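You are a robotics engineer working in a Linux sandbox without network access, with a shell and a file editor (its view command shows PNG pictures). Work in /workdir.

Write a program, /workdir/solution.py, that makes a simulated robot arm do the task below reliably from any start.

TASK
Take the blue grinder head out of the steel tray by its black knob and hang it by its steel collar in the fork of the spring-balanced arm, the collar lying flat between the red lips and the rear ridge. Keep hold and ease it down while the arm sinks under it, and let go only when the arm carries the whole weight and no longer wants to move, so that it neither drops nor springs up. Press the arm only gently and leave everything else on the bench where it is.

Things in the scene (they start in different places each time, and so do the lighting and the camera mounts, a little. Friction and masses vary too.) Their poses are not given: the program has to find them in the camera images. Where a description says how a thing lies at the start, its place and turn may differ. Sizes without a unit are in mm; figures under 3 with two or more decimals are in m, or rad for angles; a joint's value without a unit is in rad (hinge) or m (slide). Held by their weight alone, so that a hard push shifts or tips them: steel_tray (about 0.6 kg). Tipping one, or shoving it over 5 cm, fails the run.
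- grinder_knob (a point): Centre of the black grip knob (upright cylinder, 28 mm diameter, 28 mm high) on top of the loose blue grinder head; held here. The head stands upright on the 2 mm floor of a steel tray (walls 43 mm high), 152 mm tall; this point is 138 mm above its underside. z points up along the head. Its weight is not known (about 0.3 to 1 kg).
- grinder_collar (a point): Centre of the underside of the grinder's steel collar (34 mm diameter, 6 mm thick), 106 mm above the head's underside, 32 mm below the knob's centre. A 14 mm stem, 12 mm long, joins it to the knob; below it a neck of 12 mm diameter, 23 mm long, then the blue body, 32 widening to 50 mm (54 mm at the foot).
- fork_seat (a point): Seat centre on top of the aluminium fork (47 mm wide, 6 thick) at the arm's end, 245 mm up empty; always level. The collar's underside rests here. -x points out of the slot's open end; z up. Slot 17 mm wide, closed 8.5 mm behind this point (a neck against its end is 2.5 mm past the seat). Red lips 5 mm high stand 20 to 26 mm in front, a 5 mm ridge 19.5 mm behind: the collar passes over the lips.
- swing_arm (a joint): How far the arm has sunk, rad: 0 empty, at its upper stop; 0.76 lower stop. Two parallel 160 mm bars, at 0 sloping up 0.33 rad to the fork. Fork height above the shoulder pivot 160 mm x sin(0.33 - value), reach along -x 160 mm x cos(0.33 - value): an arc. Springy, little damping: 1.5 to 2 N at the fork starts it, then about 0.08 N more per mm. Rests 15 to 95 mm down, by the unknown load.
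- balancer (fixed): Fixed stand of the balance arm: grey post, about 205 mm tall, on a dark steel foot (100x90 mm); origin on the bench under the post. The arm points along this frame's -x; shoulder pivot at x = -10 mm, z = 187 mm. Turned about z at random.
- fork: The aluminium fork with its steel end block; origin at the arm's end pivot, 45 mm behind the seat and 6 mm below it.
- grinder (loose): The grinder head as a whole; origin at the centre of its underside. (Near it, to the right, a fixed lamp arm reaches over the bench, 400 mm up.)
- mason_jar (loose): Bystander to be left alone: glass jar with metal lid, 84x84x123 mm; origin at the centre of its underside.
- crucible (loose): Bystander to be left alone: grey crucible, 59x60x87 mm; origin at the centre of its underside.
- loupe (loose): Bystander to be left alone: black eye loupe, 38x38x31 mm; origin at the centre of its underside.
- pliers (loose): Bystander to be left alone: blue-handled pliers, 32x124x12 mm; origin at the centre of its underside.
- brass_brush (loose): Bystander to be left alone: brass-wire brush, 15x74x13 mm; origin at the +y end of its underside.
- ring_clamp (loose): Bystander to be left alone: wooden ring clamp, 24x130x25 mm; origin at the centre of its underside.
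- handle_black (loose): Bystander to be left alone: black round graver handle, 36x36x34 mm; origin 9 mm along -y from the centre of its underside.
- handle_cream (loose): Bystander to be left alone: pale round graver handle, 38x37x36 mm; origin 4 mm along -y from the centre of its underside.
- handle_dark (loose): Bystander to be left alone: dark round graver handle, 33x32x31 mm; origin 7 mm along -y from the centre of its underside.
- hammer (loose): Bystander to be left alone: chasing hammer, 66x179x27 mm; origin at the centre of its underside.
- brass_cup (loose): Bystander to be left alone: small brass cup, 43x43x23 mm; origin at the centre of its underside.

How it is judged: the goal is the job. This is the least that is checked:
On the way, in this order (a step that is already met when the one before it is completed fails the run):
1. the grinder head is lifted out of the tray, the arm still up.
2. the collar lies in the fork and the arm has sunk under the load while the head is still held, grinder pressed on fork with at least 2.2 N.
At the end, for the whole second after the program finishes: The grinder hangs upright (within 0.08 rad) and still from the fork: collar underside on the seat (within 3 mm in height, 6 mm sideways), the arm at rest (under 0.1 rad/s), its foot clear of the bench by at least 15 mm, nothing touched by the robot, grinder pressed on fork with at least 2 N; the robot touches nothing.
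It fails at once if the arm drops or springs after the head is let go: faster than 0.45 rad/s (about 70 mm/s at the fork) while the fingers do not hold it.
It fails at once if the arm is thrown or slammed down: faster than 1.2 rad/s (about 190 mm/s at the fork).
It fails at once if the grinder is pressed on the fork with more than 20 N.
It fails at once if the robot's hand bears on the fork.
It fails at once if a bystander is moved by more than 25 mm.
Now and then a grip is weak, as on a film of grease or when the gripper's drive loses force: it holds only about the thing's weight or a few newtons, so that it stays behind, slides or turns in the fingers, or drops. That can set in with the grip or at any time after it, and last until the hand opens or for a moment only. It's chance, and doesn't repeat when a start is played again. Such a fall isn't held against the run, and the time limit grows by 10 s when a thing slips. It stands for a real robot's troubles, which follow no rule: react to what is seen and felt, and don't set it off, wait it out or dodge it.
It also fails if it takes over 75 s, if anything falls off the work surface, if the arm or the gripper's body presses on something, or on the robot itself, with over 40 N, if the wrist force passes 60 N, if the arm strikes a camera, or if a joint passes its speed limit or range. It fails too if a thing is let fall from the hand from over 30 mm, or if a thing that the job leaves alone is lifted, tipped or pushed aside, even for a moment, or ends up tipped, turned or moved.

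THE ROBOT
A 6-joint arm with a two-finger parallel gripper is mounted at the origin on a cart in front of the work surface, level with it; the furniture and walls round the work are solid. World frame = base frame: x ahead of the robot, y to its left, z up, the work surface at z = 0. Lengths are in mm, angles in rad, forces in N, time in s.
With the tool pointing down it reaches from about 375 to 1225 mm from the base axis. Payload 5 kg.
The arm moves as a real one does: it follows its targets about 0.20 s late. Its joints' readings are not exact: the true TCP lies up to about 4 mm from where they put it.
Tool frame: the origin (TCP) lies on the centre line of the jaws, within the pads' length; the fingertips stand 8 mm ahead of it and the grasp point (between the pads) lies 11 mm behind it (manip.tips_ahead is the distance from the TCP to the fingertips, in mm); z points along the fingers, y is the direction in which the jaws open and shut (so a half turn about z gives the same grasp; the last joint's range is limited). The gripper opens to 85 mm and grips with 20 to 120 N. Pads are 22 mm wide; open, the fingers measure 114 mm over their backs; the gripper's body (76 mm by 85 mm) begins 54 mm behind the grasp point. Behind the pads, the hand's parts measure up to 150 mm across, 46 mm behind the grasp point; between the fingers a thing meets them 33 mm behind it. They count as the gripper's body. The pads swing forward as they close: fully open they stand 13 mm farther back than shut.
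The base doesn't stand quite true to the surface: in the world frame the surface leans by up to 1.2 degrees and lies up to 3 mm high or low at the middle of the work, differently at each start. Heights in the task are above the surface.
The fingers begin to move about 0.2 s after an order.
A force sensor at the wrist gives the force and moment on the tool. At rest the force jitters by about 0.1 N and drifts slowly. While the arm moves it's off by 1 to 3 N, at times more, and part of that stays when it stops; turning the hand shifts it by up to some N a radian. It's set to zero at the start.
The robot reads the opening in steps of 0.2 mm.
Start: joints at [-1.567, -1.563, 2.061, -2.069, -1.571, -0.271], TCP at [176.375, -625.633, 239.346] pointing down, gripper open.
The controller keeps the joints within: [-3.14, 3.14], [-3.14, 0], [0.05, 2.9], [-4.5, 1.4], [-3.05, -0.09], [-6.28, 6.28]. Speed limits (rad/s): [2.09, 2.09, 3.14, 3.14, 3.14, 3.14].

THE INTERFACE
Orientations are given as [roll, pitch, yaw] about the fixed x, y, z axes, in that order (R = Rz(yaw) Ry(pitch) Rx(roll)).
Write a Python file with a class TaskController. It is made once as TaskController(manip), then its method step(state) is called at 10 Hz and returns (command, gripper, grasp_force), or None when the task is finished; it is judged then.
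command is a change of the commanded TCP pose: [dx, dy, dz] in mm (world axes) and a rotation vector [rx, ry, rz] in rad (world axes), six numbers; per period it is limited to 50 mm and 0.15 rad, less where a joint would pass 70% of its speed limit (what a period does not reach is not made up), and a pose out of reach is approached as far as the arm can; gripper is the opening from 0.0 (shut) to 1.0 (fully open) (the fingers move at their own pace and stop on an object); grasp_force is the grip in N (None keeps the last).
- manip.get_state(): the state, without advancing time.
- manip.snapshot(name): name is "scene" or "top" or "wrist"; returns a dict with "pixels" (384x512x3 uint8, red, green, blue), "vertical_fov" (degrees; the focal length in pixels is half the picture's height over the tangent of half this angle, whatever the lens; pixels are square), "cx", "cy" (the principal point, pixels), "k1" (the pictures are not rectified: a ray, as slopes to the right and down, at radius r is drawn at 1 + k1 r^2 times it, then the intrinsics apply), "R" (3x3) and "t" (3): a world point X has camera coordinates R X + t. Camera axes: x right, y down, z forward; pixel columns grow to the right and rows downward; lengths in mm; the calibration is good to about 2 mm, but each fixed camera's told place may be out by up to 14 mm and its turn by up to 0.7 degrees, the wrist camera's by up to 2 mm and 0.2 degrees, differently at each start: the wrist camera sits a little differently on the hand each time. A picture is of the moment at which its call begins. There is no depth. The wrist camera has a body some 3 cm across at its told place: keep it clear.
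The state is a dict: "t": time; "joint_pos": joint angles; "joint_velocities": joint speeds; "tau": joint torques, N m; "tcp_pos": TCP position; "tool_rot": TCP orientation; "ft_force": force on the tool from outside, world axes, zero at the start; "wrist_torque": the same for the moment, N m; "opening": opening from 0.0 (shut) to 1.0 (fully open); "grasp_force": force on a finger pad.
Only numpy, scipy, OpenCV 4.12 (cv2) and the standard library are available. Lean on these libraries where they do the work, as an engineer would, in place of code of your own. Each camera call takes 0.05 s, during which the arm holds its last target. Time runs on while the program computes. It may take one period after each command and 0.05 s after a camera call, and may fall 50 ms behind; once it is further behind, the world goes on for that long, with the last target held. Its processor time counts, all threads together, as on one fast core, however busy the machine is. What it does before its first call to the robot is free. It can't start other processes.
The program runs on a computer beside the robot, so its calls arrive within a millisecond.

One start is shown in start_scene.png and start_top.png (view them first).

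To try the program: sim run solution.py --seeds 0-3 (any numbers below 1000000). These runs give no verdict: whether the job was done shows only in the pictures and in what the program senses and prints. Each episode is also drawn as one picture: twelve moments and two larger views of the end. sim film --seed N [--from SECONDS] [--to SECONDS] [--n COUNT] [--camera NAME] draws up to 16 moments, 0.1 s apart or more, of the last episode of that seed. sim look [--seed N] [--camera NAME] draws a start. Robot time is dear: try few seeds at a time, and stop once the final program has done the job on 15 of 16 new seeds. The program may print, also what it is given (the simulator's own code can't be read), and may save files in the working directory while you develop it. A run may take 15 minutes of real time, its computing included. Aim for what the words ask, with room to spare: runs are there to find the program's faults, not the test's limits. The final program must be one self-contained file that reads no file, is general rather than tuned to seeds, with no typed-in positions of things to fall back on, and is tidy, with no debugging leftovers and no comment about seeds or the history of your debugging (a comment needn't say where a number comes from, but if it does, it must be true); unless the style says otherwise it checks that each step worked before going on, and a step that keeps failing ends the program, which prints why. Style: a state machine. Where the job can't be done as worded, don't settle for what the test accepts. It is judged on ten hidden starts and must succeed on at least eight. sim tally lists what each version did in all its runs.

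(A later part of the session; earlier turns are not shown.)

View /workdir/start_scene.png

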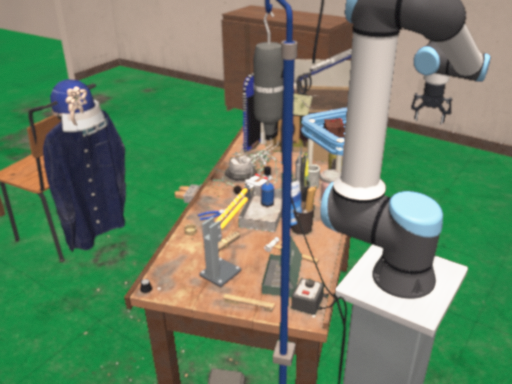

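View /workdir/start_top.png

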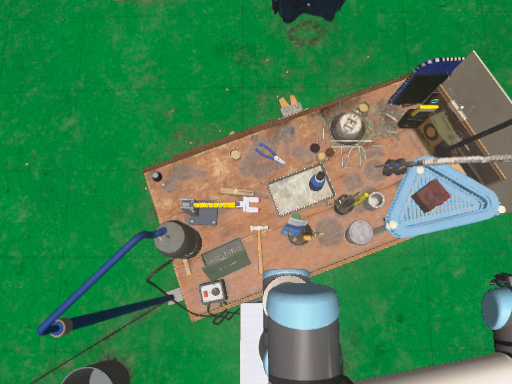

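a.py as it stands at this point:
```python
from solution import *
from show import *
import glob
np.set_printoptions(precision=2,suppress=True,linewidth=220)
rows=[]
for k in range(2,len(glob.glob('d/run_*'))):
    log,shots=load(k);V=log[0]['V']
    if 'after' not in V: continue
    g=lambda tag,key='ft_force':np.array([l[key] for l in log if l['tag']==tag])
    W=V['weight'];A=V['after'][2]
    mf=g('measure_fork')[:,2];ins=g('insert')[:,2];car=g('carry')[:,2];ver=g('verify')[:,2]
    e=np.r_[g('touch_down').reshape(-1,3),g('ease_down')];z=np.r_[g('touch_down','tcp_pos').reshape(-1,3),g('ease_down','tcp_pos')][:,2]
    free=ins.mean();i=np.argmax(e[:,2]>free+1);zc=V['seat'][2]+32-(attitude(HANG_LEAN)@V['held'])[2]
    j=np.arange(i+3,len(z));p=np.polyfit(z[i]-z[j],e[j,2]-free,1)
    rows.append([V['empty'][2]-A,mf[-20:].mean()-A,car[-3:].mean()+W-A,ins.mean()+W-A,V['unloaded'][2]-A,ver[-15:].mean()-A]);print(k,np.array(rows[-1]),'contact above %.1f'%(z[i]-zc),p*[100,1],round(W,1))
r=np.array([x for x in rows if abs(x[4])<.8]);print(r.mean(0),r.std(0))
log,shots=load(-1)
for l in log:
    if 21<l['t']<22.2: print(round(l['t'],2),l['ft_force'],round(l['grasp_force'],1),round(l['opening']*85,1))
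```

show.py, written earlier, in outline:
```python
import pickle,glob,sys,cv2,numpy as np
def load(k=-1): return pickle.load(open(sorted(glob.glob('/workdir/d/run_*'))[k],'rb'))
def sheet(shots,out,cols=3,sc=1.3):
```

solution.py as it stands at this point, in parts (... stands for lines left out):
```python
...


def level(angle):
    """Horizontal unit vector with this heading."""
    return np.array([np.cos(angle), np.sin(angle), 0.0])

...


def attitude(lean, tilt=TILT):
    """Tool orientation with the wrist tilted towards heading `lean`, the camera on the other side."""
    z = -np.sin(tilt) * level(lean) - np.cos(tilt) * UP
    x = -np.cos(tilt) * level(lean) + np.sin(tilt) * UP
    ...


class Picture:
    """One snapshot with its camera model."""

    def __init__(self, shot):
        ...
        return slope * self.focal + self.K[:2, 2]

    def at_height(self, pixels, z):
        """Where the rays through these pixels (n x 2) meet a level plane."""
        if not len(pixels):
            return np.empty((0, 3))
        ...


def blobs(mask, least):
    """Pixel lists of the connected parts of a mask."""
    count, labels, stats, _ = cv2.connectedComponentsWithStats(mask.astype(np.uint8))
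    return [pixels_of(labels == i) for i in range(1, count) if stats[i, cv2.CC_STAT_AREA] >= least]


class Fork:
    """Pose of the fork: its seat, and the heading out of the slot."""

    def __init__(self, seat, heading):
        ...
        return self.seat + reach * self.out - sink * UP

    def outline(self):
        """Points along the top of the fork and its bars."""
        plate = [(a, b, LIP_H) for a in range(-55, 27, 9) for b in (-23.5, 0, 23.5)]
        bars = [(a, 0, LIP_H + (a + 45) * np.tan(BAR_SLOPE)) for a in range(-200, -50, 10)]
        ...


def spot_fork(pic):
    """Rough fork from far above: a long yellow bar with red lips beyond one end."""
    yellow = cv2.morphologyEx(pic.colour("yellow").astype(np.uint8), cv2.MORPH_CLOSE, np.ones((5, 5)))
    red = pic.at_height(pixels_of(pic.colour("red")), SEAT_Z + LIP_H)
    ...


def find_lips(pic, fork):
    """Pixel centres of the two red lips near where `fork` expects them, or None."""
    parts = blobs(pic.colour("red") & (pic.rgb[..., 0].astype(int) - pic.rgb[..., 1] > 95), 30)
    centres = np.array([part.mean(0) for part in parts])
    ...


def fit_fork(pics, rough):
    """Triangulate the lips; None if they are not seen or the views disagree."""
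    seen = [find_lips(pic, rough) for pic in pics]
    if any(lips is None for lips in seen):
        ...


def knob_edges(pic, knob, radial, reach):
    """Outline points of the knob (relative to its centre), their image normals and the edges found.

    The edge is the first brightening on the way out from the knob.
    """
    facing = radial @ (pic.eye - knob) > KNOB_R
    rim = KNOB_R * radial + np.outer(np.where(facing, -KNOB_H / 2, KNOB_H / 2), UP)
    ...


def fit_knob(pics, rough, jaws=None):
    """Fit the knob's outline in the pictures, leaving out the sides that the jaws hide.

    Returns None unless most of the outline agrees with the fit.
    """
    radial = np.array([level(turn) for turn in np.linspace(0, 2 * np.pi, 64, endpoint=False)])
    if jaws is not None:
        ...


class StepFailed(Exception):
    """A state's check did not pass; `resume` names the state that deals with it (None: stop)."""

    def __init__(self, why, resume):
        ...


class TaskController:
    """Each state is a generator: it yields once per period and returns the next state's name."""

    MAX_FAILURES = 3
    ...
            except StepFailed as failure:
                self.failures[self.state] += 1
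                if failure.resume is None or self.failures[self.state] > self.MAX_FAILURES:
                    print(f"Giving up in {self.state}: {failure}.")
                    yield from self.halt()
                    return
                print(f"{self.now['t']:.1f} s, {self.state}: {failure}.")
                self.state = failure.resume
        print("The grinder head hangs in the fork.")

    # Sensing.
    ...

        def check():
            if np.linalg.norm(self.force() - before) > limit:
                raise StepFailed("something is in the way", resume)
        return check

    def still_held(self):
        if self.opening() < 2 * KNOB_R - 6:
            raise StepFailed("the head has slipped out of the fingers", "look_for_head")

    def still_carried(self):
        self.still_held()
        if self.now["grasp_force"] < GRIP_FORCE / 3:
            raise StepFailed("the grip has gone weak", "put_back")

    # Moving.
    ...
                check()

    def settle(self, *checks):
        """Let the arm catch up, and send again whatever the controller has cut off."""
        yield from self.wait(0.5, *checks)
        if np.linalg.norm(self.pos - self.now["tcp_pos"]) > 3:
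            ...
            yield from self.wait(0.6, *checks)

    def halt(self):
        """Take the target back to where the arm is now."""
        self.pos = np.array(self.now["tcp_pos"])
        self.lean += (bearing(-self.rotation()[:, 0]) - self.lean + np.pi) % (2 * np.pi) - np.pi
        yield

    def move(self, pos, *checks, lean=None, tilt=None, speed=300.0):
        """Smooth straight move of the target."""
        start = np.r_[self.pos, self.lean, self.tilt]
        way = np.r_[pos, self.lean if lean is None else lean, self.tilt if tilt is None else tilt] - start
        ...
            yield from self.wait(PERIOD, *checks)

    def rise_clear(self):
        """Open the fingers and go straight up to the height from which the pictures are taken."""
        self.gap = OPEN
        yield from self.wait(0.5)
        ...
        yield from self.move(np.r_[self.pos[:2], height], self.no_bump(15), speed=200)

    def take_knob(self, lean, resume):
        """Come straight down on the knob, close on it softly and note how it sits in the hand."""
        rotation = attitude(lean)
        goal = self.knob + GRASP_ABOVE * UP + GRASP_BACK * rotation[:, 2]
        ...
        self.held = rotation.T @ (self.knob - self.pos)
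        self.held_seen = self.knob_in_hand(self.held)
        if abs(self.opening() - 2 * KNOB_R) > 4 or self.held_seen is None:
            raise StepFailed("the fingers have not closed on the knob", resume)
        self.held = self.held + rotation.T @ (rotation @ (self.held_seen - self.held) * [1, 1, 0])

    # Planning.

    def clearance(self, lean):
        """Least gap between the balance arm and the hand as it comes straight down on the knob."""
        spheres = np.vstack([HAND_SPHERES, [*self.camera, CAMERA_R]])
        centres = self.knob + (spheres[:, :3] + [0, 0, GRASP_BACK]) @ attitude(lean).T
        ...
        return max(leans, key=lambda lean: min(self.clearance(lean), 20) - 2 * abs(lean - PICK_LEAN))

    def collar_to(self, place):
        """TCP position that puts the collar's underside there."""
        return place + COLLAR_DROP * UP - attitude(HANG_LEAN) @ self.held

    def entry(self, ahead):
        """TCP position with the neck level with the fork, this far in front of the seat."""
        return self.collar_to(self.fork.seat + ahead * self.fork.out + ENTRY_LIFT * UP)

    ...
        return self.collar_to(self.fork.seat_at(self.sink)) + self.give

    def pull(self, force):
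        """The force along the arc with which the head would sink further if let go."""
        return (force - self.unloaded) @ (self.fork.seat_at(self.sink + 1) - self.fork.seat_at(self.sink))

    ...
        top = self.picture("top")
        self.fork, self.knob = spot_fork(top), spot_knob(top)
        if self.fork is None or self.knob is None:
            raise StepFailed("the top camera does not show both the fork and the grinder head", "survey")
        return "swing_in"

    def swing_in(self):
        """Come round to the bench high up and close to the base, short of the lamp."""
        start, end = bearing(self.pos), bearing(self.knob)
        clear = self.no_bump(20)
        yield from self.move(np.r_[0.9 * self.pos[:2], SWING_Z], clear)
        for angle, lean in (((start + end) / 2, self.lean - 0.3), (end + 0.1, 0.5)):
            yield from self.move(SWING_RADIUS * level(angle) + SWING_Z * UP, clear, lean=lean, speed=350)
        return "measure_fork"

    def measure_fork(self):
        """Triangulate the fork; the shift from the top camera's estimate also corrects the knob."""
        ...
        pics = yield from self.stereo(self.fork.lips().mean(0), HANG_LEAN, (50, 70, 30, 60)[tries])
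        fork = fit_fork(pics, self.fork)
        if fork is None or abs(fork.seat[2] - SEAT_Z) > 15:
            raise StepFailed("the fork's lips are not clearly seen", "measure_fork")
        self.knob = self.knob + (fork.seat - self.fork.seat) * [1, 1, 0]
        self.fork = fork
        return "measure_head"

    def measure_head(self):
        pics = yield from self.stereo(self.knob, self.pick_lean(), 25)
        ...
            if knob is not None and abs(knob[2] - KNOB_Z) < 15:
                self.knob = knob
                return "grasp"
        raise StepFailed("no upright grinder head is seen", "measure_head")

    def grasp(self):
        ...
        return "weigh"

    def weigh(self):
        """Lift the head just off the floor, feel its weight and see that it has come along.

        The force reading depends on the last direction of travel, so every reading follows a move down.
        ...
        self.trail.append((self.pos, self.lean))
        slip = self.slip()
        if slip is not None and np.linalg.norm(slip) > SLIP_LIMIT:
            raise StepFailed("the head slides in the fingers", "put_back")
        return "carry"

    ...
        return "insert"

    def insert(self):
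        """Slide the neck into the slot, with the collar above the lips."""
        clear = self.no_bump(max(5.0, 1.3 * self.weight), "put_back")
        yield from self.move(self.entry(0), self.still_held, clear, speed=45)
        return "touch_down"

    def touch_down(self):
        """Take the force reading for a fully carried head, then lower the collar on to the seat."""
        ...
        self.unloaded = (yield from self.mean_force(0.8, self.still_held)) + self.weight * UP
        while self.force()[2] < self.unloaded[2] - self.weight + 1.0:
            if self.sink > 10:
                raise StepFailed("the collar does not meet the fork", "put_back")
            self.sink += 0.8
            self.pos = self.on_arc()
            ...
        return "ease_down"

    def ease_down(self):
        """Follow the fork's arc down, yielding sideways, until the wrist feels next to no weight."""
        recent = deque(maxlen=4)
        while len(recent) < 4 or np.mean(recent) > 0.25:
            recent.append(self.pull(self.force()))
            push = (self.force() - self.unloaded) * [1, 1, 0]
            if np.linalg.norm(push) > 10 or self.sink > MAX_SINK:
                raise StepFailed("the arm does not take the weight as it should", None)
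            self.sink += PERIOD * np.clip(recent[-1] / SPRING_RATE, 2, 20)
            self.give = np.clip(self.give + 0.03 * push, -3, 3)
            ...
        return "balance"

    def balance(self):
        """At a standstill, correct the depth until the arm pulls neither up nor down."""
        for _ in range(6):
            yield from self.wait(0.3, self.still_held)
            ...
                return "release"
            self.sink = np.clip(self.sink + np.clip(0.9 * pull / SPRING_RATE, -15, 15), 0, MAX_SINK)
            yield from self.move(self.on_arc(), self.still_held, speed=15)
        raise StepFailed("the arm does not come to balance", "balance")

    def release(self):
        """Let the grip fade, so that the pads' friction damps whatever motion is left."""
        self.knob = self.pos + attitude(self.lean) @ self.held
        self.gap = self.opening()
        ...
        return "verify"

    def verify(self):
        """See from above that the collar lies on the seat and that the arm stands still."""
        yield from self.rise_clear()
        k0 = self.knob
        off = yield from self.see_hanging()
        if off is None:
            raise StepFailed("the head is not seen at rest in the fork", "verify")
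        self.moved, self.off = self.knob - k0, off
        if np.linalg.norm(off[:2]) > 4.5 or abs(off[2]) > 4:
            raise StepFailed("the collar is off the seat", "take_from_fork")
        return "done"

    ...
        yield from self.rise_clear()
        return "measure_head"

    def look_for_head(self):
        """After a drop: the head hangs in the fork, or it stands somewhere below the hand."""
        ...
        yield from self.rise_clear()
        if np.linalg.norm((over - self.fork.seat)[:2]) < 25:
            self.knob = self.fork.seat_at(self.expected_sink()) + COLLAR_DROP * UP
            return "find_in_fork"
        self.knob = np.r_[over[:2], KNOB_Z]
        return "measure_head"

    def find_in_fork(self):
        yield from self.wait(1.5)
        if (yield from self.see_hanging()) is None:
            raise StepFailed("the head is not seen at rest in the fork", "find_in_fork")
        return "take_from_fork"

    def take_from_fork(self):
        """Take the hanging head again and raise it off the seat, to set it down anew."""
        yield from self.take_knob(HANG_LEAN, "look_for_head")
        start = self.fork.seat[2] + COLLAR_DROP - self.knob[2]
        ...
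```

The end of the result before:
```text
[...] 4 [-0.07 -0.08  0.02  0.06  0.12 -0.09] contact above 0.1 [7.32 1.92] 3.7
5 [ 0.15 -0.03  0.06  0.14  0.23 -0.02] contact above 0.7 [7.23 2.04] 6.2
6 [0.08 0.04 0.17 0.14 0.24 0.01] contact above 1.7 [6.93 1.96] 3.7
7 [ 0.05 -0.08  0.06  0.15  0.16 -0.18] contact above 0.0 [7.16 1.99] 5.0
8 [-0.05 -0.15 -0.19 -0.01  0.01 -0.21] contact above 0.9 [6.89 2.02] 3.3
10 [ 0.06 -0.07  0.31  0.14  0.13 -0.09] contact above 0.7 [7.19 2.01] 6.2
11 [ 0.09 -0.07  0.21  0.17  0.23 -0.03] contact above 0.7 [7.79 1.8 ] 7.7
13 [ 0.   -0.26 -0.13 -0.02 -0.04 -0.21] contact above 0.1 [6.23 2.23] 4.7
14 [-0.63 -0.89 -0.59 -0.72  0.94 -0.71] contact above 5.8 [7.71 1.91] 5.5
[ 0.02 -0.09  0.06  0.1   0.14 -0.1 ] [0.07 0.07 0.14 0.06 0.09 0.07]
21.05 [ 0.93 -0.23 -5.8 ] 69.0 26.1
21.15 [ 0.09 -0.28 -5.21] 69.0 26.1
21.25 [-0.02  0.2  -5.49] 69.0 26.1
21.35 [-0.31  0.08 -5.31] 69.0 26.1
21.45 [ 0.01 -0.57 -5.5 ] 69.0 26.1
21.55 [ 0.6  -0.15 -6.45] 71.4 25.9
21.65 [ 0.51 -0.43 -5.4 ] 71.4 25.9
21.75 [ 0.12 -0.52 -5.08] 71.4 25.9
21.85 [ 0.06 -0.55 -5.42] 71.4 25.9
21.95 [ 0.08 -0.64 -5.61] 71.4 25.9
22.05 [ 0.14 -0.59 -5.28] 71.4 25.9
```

```bash
cd /workdir; cat > solution.py <<'E'
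"""Hang the grinder head in the fork of the spring-balanced arm.

The states, in the order of a run without trouble:

    survey -> swing_in -> measure_fork -> measure_head -> grasp -> weigh -> lift -> carry
    -> insert -> touch_down -> ease_down -> balance -> release -> verify -> done

A failed check leads to a retry or to a recovery state (put_back, let_stand, look_for_head,
find_in_fork, take_from_fork). A state that keeps failing ends the program with the reason.

The hand works tilted about its jaw axis: that keeps the wrist clear of the fixtures over the
bench and lets the fingers reach a head that stands close to the fork. Units: mm, rad, N, s.
"""
from collections import Counter, deque
from itertools import permutations

import cv2
import numpy as np
from scipy import ndimage
from scipy.optimize import least_squares
from scipy.spatial.transform import Rotation

UP = np.array([0.0, 0.0, 1.0])
LEVEL = np.array([1.0, 1.0, 0.0])
PERIOD = 0.1

# Grinder head.
KNOB_R, KNOB_H = 14.0, 28.0
KNOB_Z = 140.0  # centre of the knob of a standing head
COLLAR_DROP = 32.0  # from the knob's centre to the collar's underside
MIN_WEIGHT, MAX_WEIGHT = 2.0, 13.0
EDGE_BIAS = 0.6  # pixels by which the knob's outline is seen too small

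# Balance arm.
SEAT_Z, PIVOT_Z = 245.0, 187.0
LIP_H, LIP_AHEAD, LIP_ASIDE = 5.0, 23.0, 16.0
BAR, BAR_SLOPE = 160.0, 0.33
START_LOAD, SPRING_RATE, MAX_SINK = 1.75, 0.08, 108.0

# Hand.
STROKE, OPEN = 85.0, 55.0
GRASP_BACK = 11.0  # from the TCP to the grasp point
GRASP_ABOVE = 2.0  # grasp point above the knob's centre, to keep the fingertips off the collar
GRIP_FORCE = 70.0
PAD_STIFFNESS = 40.0  # grip lost per mm of opening
HAND_SPHERES = np.array(  # x, y, z in the tool frame, and radius
    [(0, side * y, z, r) for side in (1, -1) for y, z, r in ((27, -5, 16), (38, -35, 20), (46, -57, 24))]
    + [(0, 0, -95, 50), (0, 0, -140, 48)], float)
CAMERA_R = 24.0

# Motion.
TILT = np.radians(25)
PICK_LEAN = np.radians(50)  # wrist ahead and to the left, away from the lamp
HANG_LEAN = np.radians(-35)  # wrist ahead and to the right, away from the hanging motor
SWING_RADIUS, SWING_Z = 460.0, 340.0
LOOK_Z = 470.0  # camera height for measuring; the fingertips then pass over the fork
ENTRY_LIFT = 11.0  # collar above the seat, with the fork and lips midway along the neck
STAND_OFF = 48.0  # in front of the seat, with the collar clear of the lips
SLIP_LIMIT = 3.0
BALANCED = 0.08  # greatest pull of the arm at which the head is let go


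def level(angle):
    """Horizontal unit vector with this heading."""
    return np.array([np.cos(angle), np.sin(angle), 0.0])


def bearing(vector):
    return np.arctan2(vector[1], vector[0])


def attitude(lean, tilt=TILT):
    """Tool orientation with the wrist tilted towards heading `lean`, the camera on the other side."""
    z = -np.sin(tilt) * level(lean) - np.cos(tilt) * UP
    x = -np.cos(tilt) * level(lean) + np.sin(tilt) * UP
    return np.column_stack([x, np.cross(z, x), z])


class Picture:
    """One snapshot with its camera model."""

    def __init__(self, shot):
        self.rgb = shot["pixels"]
        self.R, self.t = np.asarray(shot["R"]), np.asarray(shot["t"])
        self.eye = -self.R.T @ self.t
        self.focal = self.rgb.shape[0] / 2 / np.tan(np.radians(shot["vertical_fov"]) / 2)
        self.K = np.array([[self.focal, 0, shot["cx"]], [0, self.focal, shot["cy"]], [0, 0, 1]])
        self.k1 = shot["k1"]
        self.hue, self.sat, self.val = cv2.split(cv2.cvtColor(self.rgb, cv2.COLOR_RGB2HSV))

    def project(self, points):
        local = np.asarray(points) @ self.R.T + self.t
        slope = local[..., :2] / local[..., 2:]
        slope = slope * (1 + self.k1 * (slope ** 2).sum(-1, keepdims=True))
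        return slope * self.focal + self.K[:2, 2]

    def at_height(self, pixels, z):
        """Where the rays through these pixels (n x 2) meet a level plane."""
        if not len(pixels):
            return np.empty((0, 3))
        pixels = np.asarray(pixels, float).reshape(-1, 1, 2)
        slope = cv2.undistortPoints(pixels, self.K, np.array([self.k1, 0, 0, 0]))
        rays = cv2.convertPointsToHomogeneous(slope)[:, 0] @ self.R
        return self.eye + rays * ((z - self.eye[2]) / rays[:, 2:])

    def colour(self, name):
        """Mask of a colour. Glare adds white, so the tests go by hue and chroma."""
        hue, chroma = self.hue, self.sat * (self.val / 255)
        if name == "yellow":
            return (hue > 19) & (hue < 33) & (chroma > 125)
        if name == "red":
            return ((hue < 6) | (hue > 172)) & (chroma > 70)
        if name == "blue":
            return (hue > 100) & (hue < 120) & (chroma > 28)
        return (self.val < 150) & (chroma < 25)


def sample(image, pixels):
    return ndimage.map_coordinates(image, [pixels[..., 1], pixels[..., 0]], output=float, order=1)


def pixels_of(mask):
    return np.argwhere(mask)[:, ::-1]


def blobs(mask, least):
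    """Pixel lists of the connected parts of a mask."""
    count, labels, stats, _ = cv2.connectedComponentsWithStats(mask.astype(np.uint8))
    return [pixels_of(labels == i) for i in range(1, count) if stats[i, cv2.CC_STAT_AREA] >= least]


class Fork:
    """Pose of the fork: its seat, and the heading out of the slot."""

    def __init__(self, seat, heading):
        self.seat, self.heading = np.asarray(seat), heading
        self.out, self.side = level(heading), level(heading + np.pi / 2)

    def lips(self):
        return self.seat + LIP_AHEAD * self.out + LIP_H * UP + np.outer([-LIP_ASIDE, LIP_ASIDE], self.side)

    def seat_at(self, sink):
        """The seat this far down its arc; above the upper stop, straight over the empty seat."""
        rise = BAR * np.sin(BAR_SLOPE) - max(sink, 0.0)
        reach = np.sqrt(BAR ** 2 - rise ** 2) - BAR * np.cos(BAR_SLOPE)
        return self.seat + reach * self.out - sink * UP

    def outline(self):
        """Points along the top of the fork and its bars."""
        plate = [(a, b, LIP_H) for a in range(-55, 27, 9) for b in (-23.5, 0, 23.5)]
        bars = [(a, 0, LIP_H + (a + 45) * np.tan(BAR_SLOPE)) for a in range(-200, -50, 10)]
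        return self.seat + np.array(plate + bars) @ np.array([self.out, self.side, UP])


def spot_fork(pic):
    """Rough fork from far above: a long yellow bar with red lips beyond one end."""
    yellow = cv2.morphologyEx(pic.colour("yellow").astype(np.uint8), cv2.MORPH_CLOSE, np.ones((5, 5)))
    red = pic.at_height(pixels_of(pic.colour("red")), SEAT_Z + LIP_H)
    for pixels in sorted(blobs(yellow, 60), key=len, reverse=True):
        bar = pic.at_height(pixels, (PIVOT_Z + SEAT_Z) / 2)
        middle = bar.mean(0)
        axis = np.linalg.svd(bar - middle, full_matrices=False)[2][0]
        if not 90 < np.ptp(bar @ axis) < 190:
            continue
        for out in (axis, -axis):
            along, across = (red - middle) @ out, (red - middle) @ np.cross(UP, out)
            near = (along > 110) & (along < 175) & (abs(across) < 45)
            lips, across = red[near], across[near]
            if len(lips) < 4 or np.ptp(across) < 20:
                continue
            left = across > (across.min() + across.max()) / 2
            front = (np.median(lips[left], axis=0) + np.median(lips[~left], axis=0)) / 2
            heading = bearing(front - middle)
            return Fork(front - LIP_AHEAD * level(heading) - LIP_H * UP, heading)
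    return None


def find_lips(pic, fork):
    """Pixel centres of the two red lips near where `fork` expects them, or None."""
    parts = blobs(pic.colour("red"), 30)
    centres = np.array([part.mean(0) for part in parts])
    places = pic.at_height(centres, fork.seat[2] + LIP_H)
    for i, j in permutations(range(len(parts)), 2):
        if (np.linalg.norm(places[j] - places[i] - 2 * LIP_ASIDE * fork.side) < 7
                and np.linalg.norm(places[[i, j]].mean(0) - fork.lips().mean(0)) < 70
                and 0.7 < len(parts[i]) / len(parts[j]) < 1.4):
            return centres[[i, j]]
    return None


def fit_fork(pics, rough):
    """Triangulate the lips; None if they are not seen or the views disagree."""
    seen = [find_lips(pic, rough) for pic in pics]
    if any(lips is None for lips in seen):
        return None

    def misfit(x):
        lips = Fork(x[:3], x[3]).lips() - UP  # their red sides show too
        return np.concatenate([(pic.project(lips) - uv).ravel() for pic, uv in zip(pics, seen)])

    fit = least_squares(misfit, [*rough.seat, rough.heading])
    return Fork(fit.x[:3], fit.x[3]) if abs(fit.fun).max() < 1.5 else None


def spot_knob(pic, near=None):
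    """Rough centre of a standing head's knob: a dark disc with the blue body below it."""
    blue, black = pic.colour("blue"), pic.colour("black")
    scale = pic.focal / (pic.eye[2] - KNOB_Z)
    candidates = pixels_of(black & ndimage.maximum_filter(blue, int(55 * scale)))
    spots = pic.at_height(candidates, KNOB_Z + KNOB_H / 2)
    if near is not None:
        spots = spots[np.linalg.norm((spots - near) * LEVEL, axis=1) < 130]
    if not len(spots):
        return None
    facing = bearing((pic.eye - spots).T)[:, None]

    def ring(image, radius, drop, angles):
        turn = facing + angles
        offset = np.stack([radius * np.cos(turn), radius * np.sin(turn), np.full_like(turn, -drop)], -1)
        return sample(image.astype(np.float32), pic.project(spots[:, None] + offset))

    around = np.linspace(0, 2 * np.pi, 12, endpoint=False)
    darkness = np.median(ring(pic.val, 10, 0, around), axis=1, keepdims=True)
    score = (ring(black, 10, 0, around).mean(1) ** 2
             * (ring(pic.val, 19, 0, around) > darkness + 20).mean(1)
             * ring(blue, 22, 92, np.linspace(-1.2, 1.2, 9)).mean(1))
    if score.max() < 0.25:
        return None
    peak = (score > 0.9 * score.max()) & (np.linalg.norm(spots - spots[score.argmax()], axis=1) < KNOB_R)
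    return spots[peak].mean(0) - KNOB_H / 2 * UP


def knob_edges(pic, knob, radial, reach):
    """Outline points of the knob (relative to its centre), their image normals and the edges found.

    The edge is the first brightening on the way out from the knob.
    """
    facing = radial @ (pic.eye - knob) > KNOB_R
    rim = KNOB_R * radial + np.outer(np.where(facing, -KNOB_H / 2, KNOB_H / 2), UP)
    uv = pic.project(knob + rim)
    normal = (pic.project(knob + rim + 0.1 * np.cross(UP, radial)) - uv)[:, ::-1] * [-1, 1]
    normal /= np.linalg.norm(normal, axis=1, keepdims=True)
    steps = np.arange(-reach, reach + 0.01, 0.2)
    line = uv[:, None] + steps[:, None] * normal[:, None]
    rise = np.gradient(ndimage.gaussian_filter1d(sample(pic.val, line), 3, axis=1), steps, axis=1)
    peak = (rise[:, 1:-1] > 10) & (rise[:, 1:-1] >= rise[:, :-2]) & (rise[:, 1:-1] > rise[:, 2:])
    good = peak.any(1)
    return rim[good], normal[good], line[np.arange(len(line)), peak.argmax(1) + 1][good]


def fit_knob(pics, rough, jaws=None):
    """Fit the knob's outline in the pictures, leaving out the sides that the jaws hide.

    Returns None unless most of the outline agrees with the fit.
    """
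    radial = np.array([level(turn) for turn in np.linspace(0, 2 * np.pi, 64, endpoint=False)])
    if jaws is not None:
        radial = radial[abs(radial @ jaws) < 0.65]
    knob = np.array(rough)
    for reach in (9, 5, 2.5):
        edges = [knob_edges(pic, knob, radial, reach) for pic in pics]
        if min(len(rim) for rim, _, _ in edges) < 0.4 * len(radial):
            return None

        def misfit(x):
            gaps = [((pic.project(x[:3] + rim) - found) * normal).sum(1) - x[3]
                    for pic, (rim, normal, found) in zip(pics, edges)]
            return np.concatenate(gaps + [[x[3] - EDGE_BIAS]])

        fit = least_squares(misfit, [*knob, EDGE_BIAS], loss="soft_l1", f_scale=0.4, ftol=1e-4)
        knob = fit.x[:3]
    return knob if (abs(fit.fun) < 0.9).sum() > 0.65 * len(radial) * len(pics) else None


class StepFailed(Exception):
    """A state's check did not pass; `resume` names the state that deals with it (None: stop)."""

    def __init__(self, why, resume):
        super().__init__(why)
        self.resume = resume


class TaskController:
    """Each state is a generator: it yields once per period and returns the next state's name."""

    RETRIES = 3

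    def __init__(self, manip):
        self.manip = manip
        self.now = manip.get_state()
        self.pos = np.array(self.now["tcp_pos"])  # target pose: position, lean and tilt
        self.lean, self.tilt = bearing(-self.rotation()[:, 0]), 0.0
        self.sent = self.pos, self.rotation()
        self.gap = OPEN  # commanded opening
        self.camera = None  # wrist camera in the tool frame
        self.fork = self.knob = None  # the empty fork, and the knob where it stands or hangs
        self.best_lean = PICK_LEAN
        self.held = self.held_seen = None  # the knob in the tool frame: as measured, as seen in the jaws
        self.trail = []  # poses that lead back to where the head stood
        self.weight = None
        self.unloaded = None  # wrist force when the hand carries nothing
        self.sink, self.give = 0.0, np.zeros(3)  # depth on the fork's arc, and sideways offset from it
        self.state, self.failures = "survey", Counter()
        self.machine = self.run()

    def step(self, state):
        self.now = state
        try:
            next(self.machine)
        except StopIteration:
            return None
        rotation = attitude(self.lean, self.tilt)
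        turn = Rotation.from_matrix(rotation @ self.sent[1].T).as_rotvec()
        command = np.r_[self.pos - self.sent[0], turn]
        self.sent = self.pos, rotation
        return command, self.gap / STROKE, GRIP_FORCE

    def run(self):
        while self.state != "done":
            try:
                self.state = yield from getattr(self, self.state)()
            except StepFailed as failure:
                yield from self.halt()
                self.failures[self.state] += 1
                if failure.resume is None or self.failures[self.state] > self.RETRIES:
                    print(f"Giving up in {self.state}: {failure}.")
                    return
                print(f"{self.now['t']:.1f} s, {self.state}: {failure}.")
                self.state = failure.resume
        print("The grinder head hangs in the fork.")

    # States of the job.

    def survey(self):
        """Find the fork and the head roughly with the top camera."""
        yield
        self.camera = self.rotation().T @ (self.picture().eye - self.pos)
        top = self.picture("top")
        self.fork, self.knob = spot_fork(top), spot_knob(top)
        if self.fork is None or self.knob is None:
            raise StepFailed("the top camera does not show both the fork and the grinder head", "survey")
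        return "swing_in"

    def swing_in(self):
        """Come round to the bench high up and close to the base, short of the lamp."""
        start, end = bearing(self.pos), bearing(self.knob)
        clear = self.no_bump(20)
        yield from self.move(np.r_[0.9 * self.pos[:2], SWING_Z], clear)
        for angle, lean in (((start + end) / 2, self.lean - 0.3), (end + 0.1, 0.5)):
            yield from self.move(SWING_RADIUS * level(angle) + SWING_Z * UP, clear, lean=lean, speed=350)
        return "measure_fork"

    def measure_fork(self):
        """Triangulate the fork; its shift from the top camera's estimate also corrects the knob."""
        pics = yield from self.stereo(self.fork.lips().mean(0), HANG_LEAN, 50)
        fork = fit_fork(pics, self.fork)
        if fork is None or abs(fork.seat[2] - SEAT_Z) > 15:
            raise StepFailed("the fork's lips are not clearly seen", "measure_fork")
        self.knob = self.knob + (fork.seat - self.fork.seat) * LEVEL
        self.fork = fork
        return "measure_head"

    def measure_head(self):
        pics = yield from self.stereo(self.knob, self.pick_lean(), 25)
        for pic in pics:
            rough = spot_knob(pic, near=self.knob)
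            if rough is None:
                continue
            self.knob, knob = rough, fit_knob(pics, rough)
            if knob is not None and abs(knob[2] - KNOB_Z) < 15:
                self.knob = knob
                return "grasp"
        raise StepFailed("no upright grinder head is seen", "measure_head")

    def grasp(self):
        lean = self.pick_lean()
        if self.clearance(lean) < 0:
            raise StepFailed("the fork leaves no room for the hand over the head", None)
        yield from self.take_knob(lean, "let_stand")
        self.trail = [(self.pos, self.lean)]
        return "weigh"

    def weigh(self):
        """Lift the head just off the floor, feel its weight and see that it has come along."""
        yield from self.move(self.pos + 10 * UP, self.still_held, speed=40)
        yield from self.wait(0.4, self.still_held)
        self.weight = (self.unloaded - (yield from self.mean_force(0.8, self.still_held)))[2]
        slip = self.slip()
        if slip is None or np.linalg.norm(slip) > SLIP_LIMIT or not MIN_WEIGHT < self.weight < MAX_WEIGHT:
            raise StepFailed("the head has not come up firmly with the hand", "put_back")
        self.firmly_held()
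        return "lift"

    def lift(self):
        top = np.r_[self.pos[:2], self.entry(STAND_OFF)[2]]
        yield from self.move(top, self.firmly_held, self.no_bump(12, "put_back"), speed=200)
        self.trail.append((self.pos, self.lean))
        slip = self.slip()
        if slip is not None and np.linalg.norm(slip) > SLIP_LIMIT:
            raise StepFailed("the head slides in the fingers", "put_back")
        return "carry"

    def carry(self):
        """Go to the front of the slot without crossing the fork; there, in free air, zero the force."""
        checks = self.firmly_held, self.no_bump(12, "put_back")
        stand_off = STAND_OFF + 12 * self.failures["carry"]
        short = (self.entry(stand_off) - self.pos) @ self.fork.out
        if short > 0:
            yield from self.move(self.pos + short * self.fork.out, *checks)
            self.trail.append((self.pos, self.lean))
        yield from self.move(self.entry(stand_off), *checks, lean=HANG_LEAN, speed=220)
        self.trail.append((self.pos, self.lean))
        yield from self.settle(*checks)
        self.unloaded = (yield from self.mean_force(0.7, *checks)) + self.weight * UP
        for _ in range(3):
            slid = self.allow_for_slip()
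            if slid is None:
                raise StepFailed("the knob is not seen between the fingers", "carry")
            if not slid:
                return "insert"
            yield from self.move(self.entry(stand_off), *checks)
        raise StepFailed("the head keeps sliding in the fingers", "put_back")

    def insert(self):
        """Slide the neck into the slot, with the collar above the lips."""
        before = self.force()

        def clear():
            if np.linalg.norm((self.force() - before) * LEVEL) > 5:
                raise StepFailed("the head bumps into the fork", "put_back")

        yield from self.move(self.entry(0), self.still_held, clear, speed=45)
        return "touch_down"

    def touch_down(self):
        """Lower the collar until the fork is felt, and check that this is at the height of the seat."""
        self.sink, self.give = -ENTRY_LIFT, np.zeros(3)
        touches = 0
        while touches < 2:
            if self.sink > 12:
                raise StepFailed("the collar does not meet the fork", "put_back")
            self.sink += 0.8
            self.pos = self.on_arc()
            yield from self.wait(PERIOD, self.still_held)
            if self.force()[2] < self.unloaded[2] - self.weight + 0.6 * START_LOAD:
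                touches = 0
            elif not touches:
                touches, contact = 1, self.now["tcp_pos"][2]
            else:
                touches += 1
        slid = self.allow_for_slip()
        above = self.contact = contact - self.collar_to(self.fork.seat)[2]
        if above > 0.8 * LIP_H and slid is False:
            raise StepFailed("the collar has landed above the seat", "insert")
        self.sink = self.collar_to(self.fork.seat)[2] - self.pos[2]
        return "ease_down"

    def ease_down(self):
        """Follow the fork's arc down, yielding sideways, until the wrist feels next to no weight."""
        recent = deque(maxlen=4)
        while len(recent) < recent.maxlen or np.mean(recent) > 0.25:
            recent.append(self.pull(self.force()))
            push = (self.force() - self.unloaded) * LEVEL
            if np.linalg.norm(push) > 10 or self.sink > MAX_SINK:
                raise StepFailed("the arm does not take the weight as it should", None)
            self.sink += PERIOD * np.clip(recent[-1] / SPRING_RATE, 2, 20)
            self.give = np.clip(self.give + 0.03 * push, -3, 3)
            self.pos = self.on_arc()
            yield from self.wait(PERIOD, self.still_held)
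        return "balance"

    def balance(self):
        """At a standstill, correct the depth until the arm pulls neither up nor down."""
        for _ in range(4):
            yield from self.wait(0.3, self.still_held)
            pull = self.pull((yield from self.mean_force(0.8, self.still_held)))
            if abs(pull) < BALANCED:
                return "release"
            self.sink = np.clip(self.sink + np.clip(0.9 * pull / SPRING_RATE, -15, 15), -ENTRY_LIFT, MAX_SINK)
            yield from self.move(self.on_arc(), self.still_held, speed=15)
        raise StepFailed("the arm does not come to balance", "balance")

    def release(self):
        """Let the grip fade, so that the pads' friction damps whatever motion is left."""
        self.knob = self.pos + attitude(self.lean) @ self.held
        self.gap = self.opening()
        for _ in self.wait(3.6):
            self.gap += np.clip(0.16 * self.now["grasp_force"] / PAD_STIFFNESS, 0.006, 0.25)
            yield
        for extra in np.linspace(0.03, 0.5, 12):
            self.gap += extra
            yield
        yield from self.wait(0.3)
        for _ in self.wait(3.0):  # a collar that has risen against the fingertips is let up slowly
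            if self.now["grasp_force"] < 0.05:
                break
            self.pos = self.pos + 0.6 * UP
            yield
        self.after = yield from self.mean_force(0.8)
        return "verify"

    def verify(self):
        """See from above that the collar lies on the seat and that the arm stands still."""
        yield from self.rise_clear()
        k0 = self.knob
        off = yield from self.see_hanging()
        self.moved, self.off = self.knob - k0, off
        if np.linalg.norm(off * LEVEL) > 4.5 or abs(off[2]) > 4:
            raise StepFailed("the collar is off the seat", "take_from_fork")
        return "done"

    # States that recover from a failed step.

    def put_back(self):
        """Carry the head back the way it came, to just above where it stood."""
        for pos, lean in reversed(self.trail[1:]):
            yield from self.move(pos, self.still_held, lean=lean, speed=220)
        floor = self.trail[0][0]
        if self.pos[2] > floor[2] + 35:
            yield from self.move(floor + 35 * UP, self.still_held, speed=220)
        slip = self.slip()
        height = 25 if slip is None else 2 + 1.4 * abs(slip[2])
        if self.pos[2] > floor[2] + height:
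            yield from self.move(floor + height * UP, self.still_held, speed=60)
        yield from self.wait(0.3)
        return "let_stand"

    def let_stand(self):
        yield from self.rise_clear()
        return "measure_head"

    def look_for_head(self):
        """After a drop: the head hangs in the fork, or it is somewhere below the hand."""
        below = self.pos + attitude(self.lean) @ self.held
        yield from self.rise_clear()
        if np.linalg.norm((below - self.fork.seat) * LEVEL) < LIP_AHEAD:
            self.knob = self.fork.seat_at((self.weight - START_LOAD) / SPRING_RATE) + COLLAR_DROP * UP
            return "find_in_fork"
        self.knob, self.best_lean = np.r_[below[:2], KNOB_Z], self.lean
        return "measure_head"

    def find_in_fork(self):
        yield from self.wait(1.0)
        yield from self.see_hanging()
        return "take_from_fork"

    def take_from_fork(self):
        """Take the hanging head again and raise it off the seat, to set it down anew."""
        yield from self.take_knob(HANG_LEAN, "look_for_head")
        start = self.fork.seat[2] + COLLAR_DROP - self.knob[2]
        offset = self.pos - self.collar_to(self.fork.seat_at(start))
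        clear = self.no_bump(self.weight + 8)
        for sink in np.arange(start, -ENTRY_LIFT, -3.0):
            self.pos = self.collar_to(self.fork.seat_at(sink)) + offset
            yield from self.wait(PERIOD, self.still_held, clear)
        yield from self.settle(self.still_held)
        return "insert"

    # Planning.

    def clearance(self, lean):
        """Least gap between the balance arm and the hand as it comes straight down on the knob."""
        spheres = np.vstack([HAND_SPHERES, [*self.camera, CAMERA_R]])
        centres = self.knob + (spheres[:, :3] + [0, 0, GRASP_BACK]) @ attitude(lean).T
        gap = centres[:, None] - self.fork.outline()
        gap[..., 2] = np.maximum(gap[..., 2], 0)
        return (np.linalg.norm(gap, axis=2) - spheres[:, 3:]).min()

    def pick_lean(self):
        """The lean nearest the preferred one that keeps the hand well clear of the fork."""
        leans = np.arange(np.radians(-165), PICK_LEAN + 0.2, np.radians(5))
        return max(leans, key=lambda lean: min(self.clearance(lean), 20) - 2 * abs(lean - self.best_lean))

    def collar_to(self, place):
        """TCP position that puts the collar's underside there."""
        return place + COLLAR_DROP * UP - attitude(HANG_LEAN) @ self.held

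    def entry(self, ahead):
        """TCP position with the neck level with the fork, this far in front of the seat."""
        return self.collar_to(self.fork.seat + ahead * self.fork.out + ENTRY_LIFT * UP)

    def on_arc(self):
        return self.collar_to(self.fork.seat_at(self.sink)) + self.give

    def pull(self, force):
        """The force along the arc with which the head would sink further if let go."""
        return (force - self.unloaded) @ (self.fork.seat_at(self.sink + 1) - self.fork.seat_at(self.sink))

    # Sensing.

    def rotation(self):
        return Rotation.from_euler("xyz", self.now["tool_rot"]).as_matrix()

    def force(self):
        return np.array(self.now["ft_force"])

    def opening(self):
        return self.now["opening"] * STROKE

    def mean_force(self, seconds, *checks):
        readings = []
        for _ in self.wait(seconds, *checks):
            yield
            readings.append(self.force())
        return np.mean(readings, axis=0)

    def picture(self, name="wrist"):
        self.now = self.manip.get_state()
        return Picture(self.manip.snapshot(name))

    def stereo(self, target, lean, back):
        """Two wrist pictures from either side of the target, the nearer side first.

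        The camera stands `back` from the target, so that the fingers do not hide it; a retry
        looks from a somewhat different place.
        """
        back += (0, 20, -15, 10)[self.failures[self.state]]
        across = level(lean + np.pi / 2)
        aside = np.copysign(35, (self.pos - target) @ across)
        pics = []
        for side in (aside, -aside):
            eye = np.r_[target[:2], LOOK_Z] + back * level(lean) + side * across
            yield from self.move(eye - attitude(lean) @ self.camera, self.no_bump(15), lean=lean, tilt=TILT)
            yield from self.settle()
            pics.append(self.picture())
        return pics

    def see_hanging(self):
        """Measure the head at rest in the fork; returns the collar's offset from the seat."""
        rough = Fork(self.knob - COLLAR_DROP * UP, self.fork.heading)
        pics = yield from self.stereo(rough.lips().mean(0), HANG_LEAN, 40)
        fork = fit_fork(pics, rough)
        knob = None if fork is None else fit_knob(pics, fork.seat + COLLAR_DROP * UP)
        if knob is None:
            raise StepFailed("the head is not seen at rest in the fork", self.state)
        first = find_lips(pics[-1], rough)
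        for _ in range(2):
            yield
            lips = find_lips(self.picture(), rough)
            if lips is None or abs(lips - first).max() > 0.7:
                raise StepFailed("the arm is still moving", self.state)
        self.knob = knob
        return knob - COLLAR_DROP * UP - fork.seat

    def knob_in_hand(self, guess):
        """The knob between the jaws, at the guess or slid down from it, in the tool frame; or None."""
        pic = self.picture()
        tcp, rotation = np.array(self.now["tcp_pos"]), self.rotation()
        for drop in (0, 15):
            knob = fit_knob([pic], tcp + rotation @ guess - drop * UP, jaws=rotation[:, 1])
            if knob is not None:
                return rotation.T @ (knob - tcp)
        return None

    def slip(self):
        """How far the knob has moved in the fingers (world axes), or None if it is not seen."""
        seen = self.knob_in_hand(self.held_seen)
        return None if seen is None else self.rotation() @ (seen - self.held_seen)

    def allow_for_slip(self):
        """Update the knob's place in the hand; tells whether it had slid, or None if it is not seen."""
        slip = self.slip()
        if slip is None:
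            return None
        if np.linalg.norm(slip) < SLIP_LIMIT / 2:
            return False
        print(f"{self.now['t']:.1f} s, {self.state}: allowing for a slip of {np.linalg.norm(slip):.0f} mm.")
        shift = self.rotation().T @ slip
        self.held, self.held_seen = self.held + shift, self.held_seen + shift
        return True

    # Checks, made every period.

    def no_bump(self, limit, resume=None):
        before = self.force()

        def check():
            if np.linalg.norm(self.force() - before) > limit:
                raise StepFailed("something is in the way", resume)
        return check

    def still_held(self):
        if self.opening() < 2 * KNOB_R - 6:
            raise StepFailed("the head has slipped out of the fingers", "look_for_head")

    def firmly_held(self):
        self.still_held()
        if self.now["grasp_force"] < GRIP_FORCE / 3:
            raise StepFailed("the grip has gone weak", "put_back")

    # Moving.

    def wait(self, seconds, *checks):
        for _ in range(round(seconds / PERIOD)):
            yield
            for check in checks:
                check()

    def settle(self, *checks):
        """Let the arm catch up, and send again whatever the controller has cut off."""
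        yield from self.wait(0.5, *checks)
        if np.linalg.norm(self.pos - self.now["tcp_pos"]) > 3:
            yield from self.wait(0.3, *checks)
            self.sent = np.array(self.now["tcp_pos"]), self.rotation()
            yield from self.wait(0.6, *checks)

    def halt(self):
        """Take the target back to where the arm is now."""
        self.pos = np.array(self.now["tcp_pos"])
        yield

    def move(self, pos, *checks, lean=None, tilt=None, speed=300.0):
        """Smooth straight move of the target."""
        start = np.r_[self.pos, self.lean, self.tilt]
        way = np.r_[pos, self.lean if lean is None else lean, self.tilt if tilt is None else tilt] - start
        length, turn = np.linalg.norm(way[:3]), np.linalg.norm(way[3:])
        seconds = max(np.pi / 2 * length / speed, np.pi / 2 * turn / 1.2, np.sqrt(length / 150))
        count = int(np.ceil(seconds / PERIOD))
        for i in range(1, count + 1):
            pose = start + way * (1 - np.cos(np.pi * i / count)) / 2
            self.pos, self.lean, self.tilt = pose[:3], pose[3], pose[4]
            yield from self.wait(PERIOD, *checks)

    def rise_clear(self):
        """Open the fingers and go straight up to the height from which the pictures are taken."""
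        self.gap = OPEN
        yield from self.wait(0.5)
        height = LOOK_Z - (attitude(self.lean) @ self.camera)[2]
        yield from self.move(np.r_[self.pos[:2], height], self.no_bump(15), speed=200)

    def take_knob(self, lean, resume):
        """Come straight down on the knob, close on it softly and note how it sits in the hand."""
        rotation = attitude(lean)
        goal = self.knob + GRASP_ABOVE * UP + GRASP_BACK * rotation[:, 2]
        self.held = rotation.T @ (self.knob - goal)
        yield from self.move(np.r_[goal[:2], self.pos[2]], self.no_bump(15), lean=lean)
        clear = self.no_bump(6, resume)
        yield from self.move(goal + 30 * UP, clear, speed=180)
        yield from self.move(goal, clear, speed=70)
        self.gap = 2 * KNOB_R + 10
        yield from self.wait(0.4, clear)
        self.unloaded = yield from self.mean_force(0.8, clear)
        for _ in range(7):
            self.gap -= 2
            yield
        self.gap = 0.0
        yield from self.wait(0.5)
        self.held_seen = self.knob_in_hand(self.held)
        if abs(self.opening() - 2 * KNOB_R) > 4 or self.held_seen is None:
            raise StepFailed("the fingers have not closed on the knob", resume)
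        self.held = self.held + rotation.T @ (rotation @ (self.held_seen - self.held) * LEVEL)
E
cat > regress.py <<'E'
from solution import *
from show import *
import glob,pickle,time
np.set_printoptions(precision=2,suppress=True,linewidth=220)
d=pickle.load(open(glob.glob('d/start*')[0],'rb'))
def var(px,k):
    x=px/255.
    x={0:x,1:x*.75,2:np.clip(x*1.25,0,1),3:x*.8+.2,4:x**1.3*[1.08,1,.9],5:x**.8*[.92,1,1.08]}[k]
    return np.uint8(np.clip(x,0,1)*255)
bad=0
for f in sorted(glob.glob('looks/top_*')):
    im=cv2.imread(f)[:,:,::-1]
    for k in range(6):
        p=Picture(dict(d['top'],pixels=var(im,k)));a=spot_fork(p);b=spot_knob(p)
        if k==0:a0,b0=a,b
        if a is None or b is None or a0 is None or np.linalg.norm(a.seat-a0.seat)>8 or np.linalg.norm(b-b0)>8 or not(500<b[0]<650 and -140<b[1]<60): bad+=1;print(f,k,a and a.seat,b,a0 and a0.seat,b0)
print('top bad',bad)
for i in range(2,len(glob.glob('d/run_*'))):
    log,shots=load(i);V=log[0]['V'];T=Picture(shots[1]);f0=spot_fork(T);k0=spot_knob(T);o=[]
    for k in range(6):
        P=lambda t:[Picture(dict(s,pixels=var(s['pixels'],k))) for s in shots if s['tag'].startswith(t)][:2]
        f=fit_fork(P('measure_fork'),f0);h=P('measure_head');kn=None
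        if h and f:
            t=time.time();r=spot_knob(h[0],k0+(f.seat-f0.seat)*LEVEL);kn=None if r is None else fit_knob(h,r);t=time.time()-t
        v=P('verify');off=None
        if v and f:
            g=fit_fork(v,Fork(V['knob']-32*UP,f.heading));q=g and fit_knob(v,g.seat+32*UP);off=q is not None and (q-g.seat-32*UP)[2].round(1)
        o.append('%s/%s/%s'%(f and (f.seat-V['seat'])[2].round(1),kn is not None and (f.seat[2]-kn[2]-105).round(1),off))
    print(i,*o,round(t,2))
E
python3 regress.py
```

```text
looks/top_10.png 3 [481.16 129.61 245.  ] [ 686.39 -556.92  140.  ] [481.79 130.32 245.  ] [585.09 -16.36 140.  ]
looks/top_13.png 3 [591.93 160.93 245.  ] [ 496.03 -462.09  140.  ] [591.86 160.95 245.  ] [569.85 -11.01 140.  ]
looks/top_15.png 1 [564.37 106.91 245.  ] [ 440.09 -453.48  140.  ] [563.71 107.61 245.  ] [555.55 -73.29 140.  ]
looks/top_15.png 3 [563.7  106.88 245.  ] [ 579.67 -612.49  140.  ] [563.71 107.61 245.  ] [555.55 -73.29 140.  ]
looks/top_15.png 5 [564.96 106.97 245.  ] [ 577.43 -608.85  140.  ] [563.71 107.61 245.  ] [555.55 -73.29 140.  ]
looks/top_17.png 1 [463.49  58.76 245.  ] [ 638.46 -607.67  140.  ] [463.47  58.77 245.  ] [569.55 -35.78 140.  ]
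looks/top_17.png 3 [463.47  58.77 245.  ] [ 634.96 -608.96  140.  ] [463.47  58.77 245.  ] [569.55 -35.78 140.  ]
looks/top_21.png 3 [500.36 124.59 245.  ] [ 586.95 -574.54  140.  ] [499.67 124.57 245.  ] [576.17 -49.21 140.  ]
looks/top_21.png 5 [500.34 124.59 245.  ] [ 586.95 -574.54  140.  ] [499.67 124.57 245.  ] [576.17 -49.21 140.  ]
looks/top_24.png 3 [609.24  75.24 245.  ] [ 478.92 -459.9   140.  ] [610.56  75.22 245.  ] [566.04 -45.59 140.  ]
looks/top_25.png 0 [504.44 226.84 245.  ] [ 520.9  -430.79  140.  ] [504.44 226.84 245.  ] [ 520.9  -430.79  140.  ]
looks/top_25.png 1 [503.85 226.85 245.  ] [ 551.5  -405.32  140.  ] [504.44 226.84 245.  ] [ 520.9  -430.79  140.  ]
looks/top_25.png 2 [504.4  226.86 245.  ] [596.58 -53.16 140.  ] [504.44 226.84 245.  ] [ 520.9  -430.79  140.  ]
looks/top_25.png 3 [504.49 226.85 245.  ] [ 520.87 -433.54  140.  ] [504.44 226.84 245.  ] [ 520.9  -430.79  140.  ]
looks/top_25.png 4 [504.62 226.84 245.  ] [ 671.58 -567.78  140.  ] [504.44 226.84 245.  ] [ 520.9  -430.79  140.  ]
looks/top_25.png 5 [504.42 226.85 245.  ] [594.89 -51.45 140.  ] [504.44 226.84 245.  ] [ 520.9  -430.79  140.  ]
looks/top_31.png 4 [622.3  124.89 245.  ] [ 666.87 -569.52  140.  ] [622.26 124.89 245.  ] [573.01 -30.1  140.  ]
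looks/top_34.png 1 [631.96 145.75 245.  ] [ 498.43 -448.    140.  ] [633.29 145.74 245.  ] [552.89 -15.53 140.  ]
looks/top_34.png 3 [631.96 145.75 245.  ] [ 498.43 -448.    140.  ] [633.29 145.74 245.  ] [552.89 -15.53 140.  ]
looks/top_35.png 0 [444.61  46.88 245.  ] [ 626.48 -589.25  140.  ] [444.61  46.88 245.  ] [ 626.48 -589.25  140.  ]
looks/top_35.png 1 [445.25  46.9  245.  ] [ 628.9  -589.88  140.  ] [444.61  46.88 245.  ] [ 626.48 -589.25  140.  ]
looks/top_35.png 2 [444.56  46.9  245.  ] [ 592.53 -104.44  140.  ] [444.61  46.88 245.  ] [ 626.48 -589.25  140.  ]
looks/top_35.png 3 [445.26  46.89 245.  ] [ 480.8  -441.96  140.  ] [444.61  46.88 245.  ] [ 626.48 -589.25  140.  ]
looks/top_35.png 4 [445.38  46.85 245.  ] [ 592.51 -106.09  140.  ] [444.61  46.88 245.  ] [ 626.48 -589.25  140.  ]
looks/top_35.png 5 [444.59  46.85 245.  ] [ 592.53 -104.44  140.  ] [444.61  46.88 245.  ] [ 626.48 -589.25  140.  ]
looks/top_41.png 4 [574.77 131.17 245.  ] [ 586.81 -587.45  140.  ] [575.29 131.12 245.  ] [535.99 -21.67 140.  ]
looks/top_42.png 0 [490.74 159.91 245.  ] [ 553.72 -582.5   140.  ] [490.74 159.91 245.  ] [ 553.72 -582.5   140.  ]
looks/top_42.png 1 [491.44 159.9  245.  ] [ 417.89 -429.66  140.  ] [490.74 159.91 245.  ] [ 553.72 -582.5   140.  ]
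looks/top_42.png 2 [490.73 159.15 245.  ] [ 540.06 -100.71  140.  ] [490.74 159.91 245.  ] [ 553.72 -582.5   140.  ]
looks/top_42.png 3 [490.8  160.66 245.  ] [ 418.71 -428.64  140.  ] [490.74 159.91 245.  ] [ 553.72 -582.5   140.  ]
looks/top_42.png 4 [490.91 160.66 245.  ] [ 552.77 -580.71  140.  ] [490.74 159.91 245.  ] [ 553.72 -582.5   140.  ]
looks/top_42.png 5 [491.39 159.9  245.  ] [539.52 -99.59 140.  ] [490.74 159.91 245.  ] [ 553.72 -582.5   140.  ]
looks/top_49.png 3 [493.76 175.6  245.  ] [ 446.13 -450.23  140.  ] [492.45 174.83 245.  ] [567.35 -77.01 140.  ]
looks/top_5.png 0 [502.21  26.18 245.  ] [ 631.79 -579.68  140.  ] [502.21  26.18 245.  ] [ 631.79 -579.68  140.  ]
looks/top_5.png 1 [502.32  25.51 245.  ] [ 631.09 -580.62  140.  ] [502.21  26.18 245.  ] [ 631.79 -579.68  140.  ]
looks/top_5.png 2 [502.24  26.18 245.  ] [557.99 -12.36 140.  ] [502.21  26.18 245.  ] [ 631.79 -579.68  140.  ]
looks/top_5.png 3 [502.28  25.5  245.  ] [ 629.47 -579.98  140.  ] [502.21  26.18 245.  ] [ 631.79 -579.68  140.  ]
looks/top_5.png 4 [502.24  26.87 245.  ] [559.68 -12.41 140.  ] [502.21  26.18 245.  ] [ 631.79 -579.68  140.  ]
looks/top_5.png 5 [502.28  25.5  245.  ] [557.99 -12.36 140.  ] [502.21  26.18 245.  ] [ 631.79 -579.68  140.  ]
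looks/top_54.png 1 [603.45  84.8  245.  ] [ 492.14 -437.08  140.  ] [603.97  84.09 245.  ] [585.85 -92.57 140.  ]
looks/top_54.png 3 [603.43  85.53 245.  ] [ 491.91 -437.5   140.  ] [603.97  84.09 245.  ] [585.85 -92.57 140.  ]
looks/top_54.png 4 [602.76  85.54 245.  ] [ 490.86 -433.    140.  ] [603.97  84.09 245.  ] [585.85 -92.57 140.  ]
looks/top_58.png 3 [449.84 147.07 245.  ] [ 472.33 -415.98  140.  ] [449.84 147.07 245.  ] [569.83 -12.66 140.  ]
looks/top_58.png 4 None [ 606.54 -566.07  140.  ] [449.84 147.07 245.  ] [569.83 -12.66 140.  ]
looks/top_6.png 0 [568.42  58.04 245.  ] [ 586.82 -586.33  140.  ] [568.42  58.04 245.  ] [ 586.82 -586.33  140.  ]
looks/top_6.png 1 [568.42  57.33 245.  ] [ 452.96 -429.56  140.  ] [568.42  58.04 245.  ] [ 586.82 -586.33  140.  ]
looks/top_6.png 2 [568.4   58.04 245.  ] [606.97 -43.52 140.  ] [568.42  58.04 245.  ] [ 586.82 -586.33  140.  ]
looks/top_6.png 3 [568.48  58.03 245.  ] [ 452.96 -429.56  140.  ] [568.42  58.04 245.  ] [ 586.82 -586.33  140.  ]
looks/top_6.png 4 [568.42  58.04 245.  ] [ 585.98 -584.55  140.  ] [568.42  58.04 245.  ] [ 586.82 -586.33  140.  ]
looks/top_6.png 5 [568.39  57.33 245.  ] [606.97 -43.52 140.  ] [568.42  58.04 245.  ] [ 586.82 -586.33  140.  ]
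top bad 50
2 0.4/False/0.5 0.7/False/0.2 0.2/False/0.8 0.4/False/0.3 0.7/False/0.2 0.8/False/0.5 0.02
3 0.2/-2.8/-0.8 0.5/-2.5/-1.4 -0.3/-3.7/-0.2 0.5/-2.4/-1.2 -0.0/-2.8/-0.4 0.6/-2.6/-1.1 0.12
4 -0.2/1.3/0.1 0.1/1.6/0.0 -0.2/1.2/-0.3 0.1/1.5/0.1 -0.0/1.6/-0.4 0.2/1.4/0.2 0.23
5 0.1/-0.3/-1.0 0.6/0.2/-1.3 0.1/-0.5/-0.4 0.3/-0.1/-1.1 0.4/0.4/-0.0 0.6/-0.0/-1.2 0.22
6 0.7/2.0/-0.1 1.1/2.3/-0.6 0.5/1.7/0.0 0.9/2.1/-0.3 0.7/2.1/-0.2 0.9/2.0/-0.4 0.21
7 0.1/1.4/-0.3 0.6/1.9/-0.3 0.1/1.4/0.1 0.4/1.6/-0.2 0.2/1.8/-0.1 0.6/1.7/-0.9 0.27
8 -0.0/False/-0.9 0.5/False/-1.5 -0.2/False/-0.9 0.5/False/-1.1 -0.1/False/-0.4 0.7/False/-1.5 0.02
9 None/False/None None/False/None None/False/None None/False/None None/False/None None/False/None 0.02
10 0.4/-0.3/-0.4 0.6/-0.1/-0.6 0.1/-0.5/-0.0 0.4/-0.2/-0.6 0.2/-0.3/0.1 0.6/-0.2/-0.7 0.27
11 0.7/4.3/-0.4 0.7/4.3/-0.8 0.1/3.8/-0.7 0.6/4.3/-0.6 -0.0/3.6/-0.3 0.5/4.2/-1.1 0.16
12 0.1/2.9/None 0.3/3.1/None -0.1/2.6/None 0.2/2.9/None -0.1/2.4/None 0.3/2.6/None 0.22
13 0.3/0.5/-0.1 0.6/0.7/-0.6 0.3/0.2/-0.2 0.5/0.8/-0.7 0.2/0.9/-0.4 0.4/0.6/-0.4 0.28
14 0.1/2.4/0.1 0.4/2.4/-0.6 0.2/2.4/-0.0 0.3/2.5/-0.4 0.4/2.8/0.3 0.3/2.2/-0.4 0.21
```

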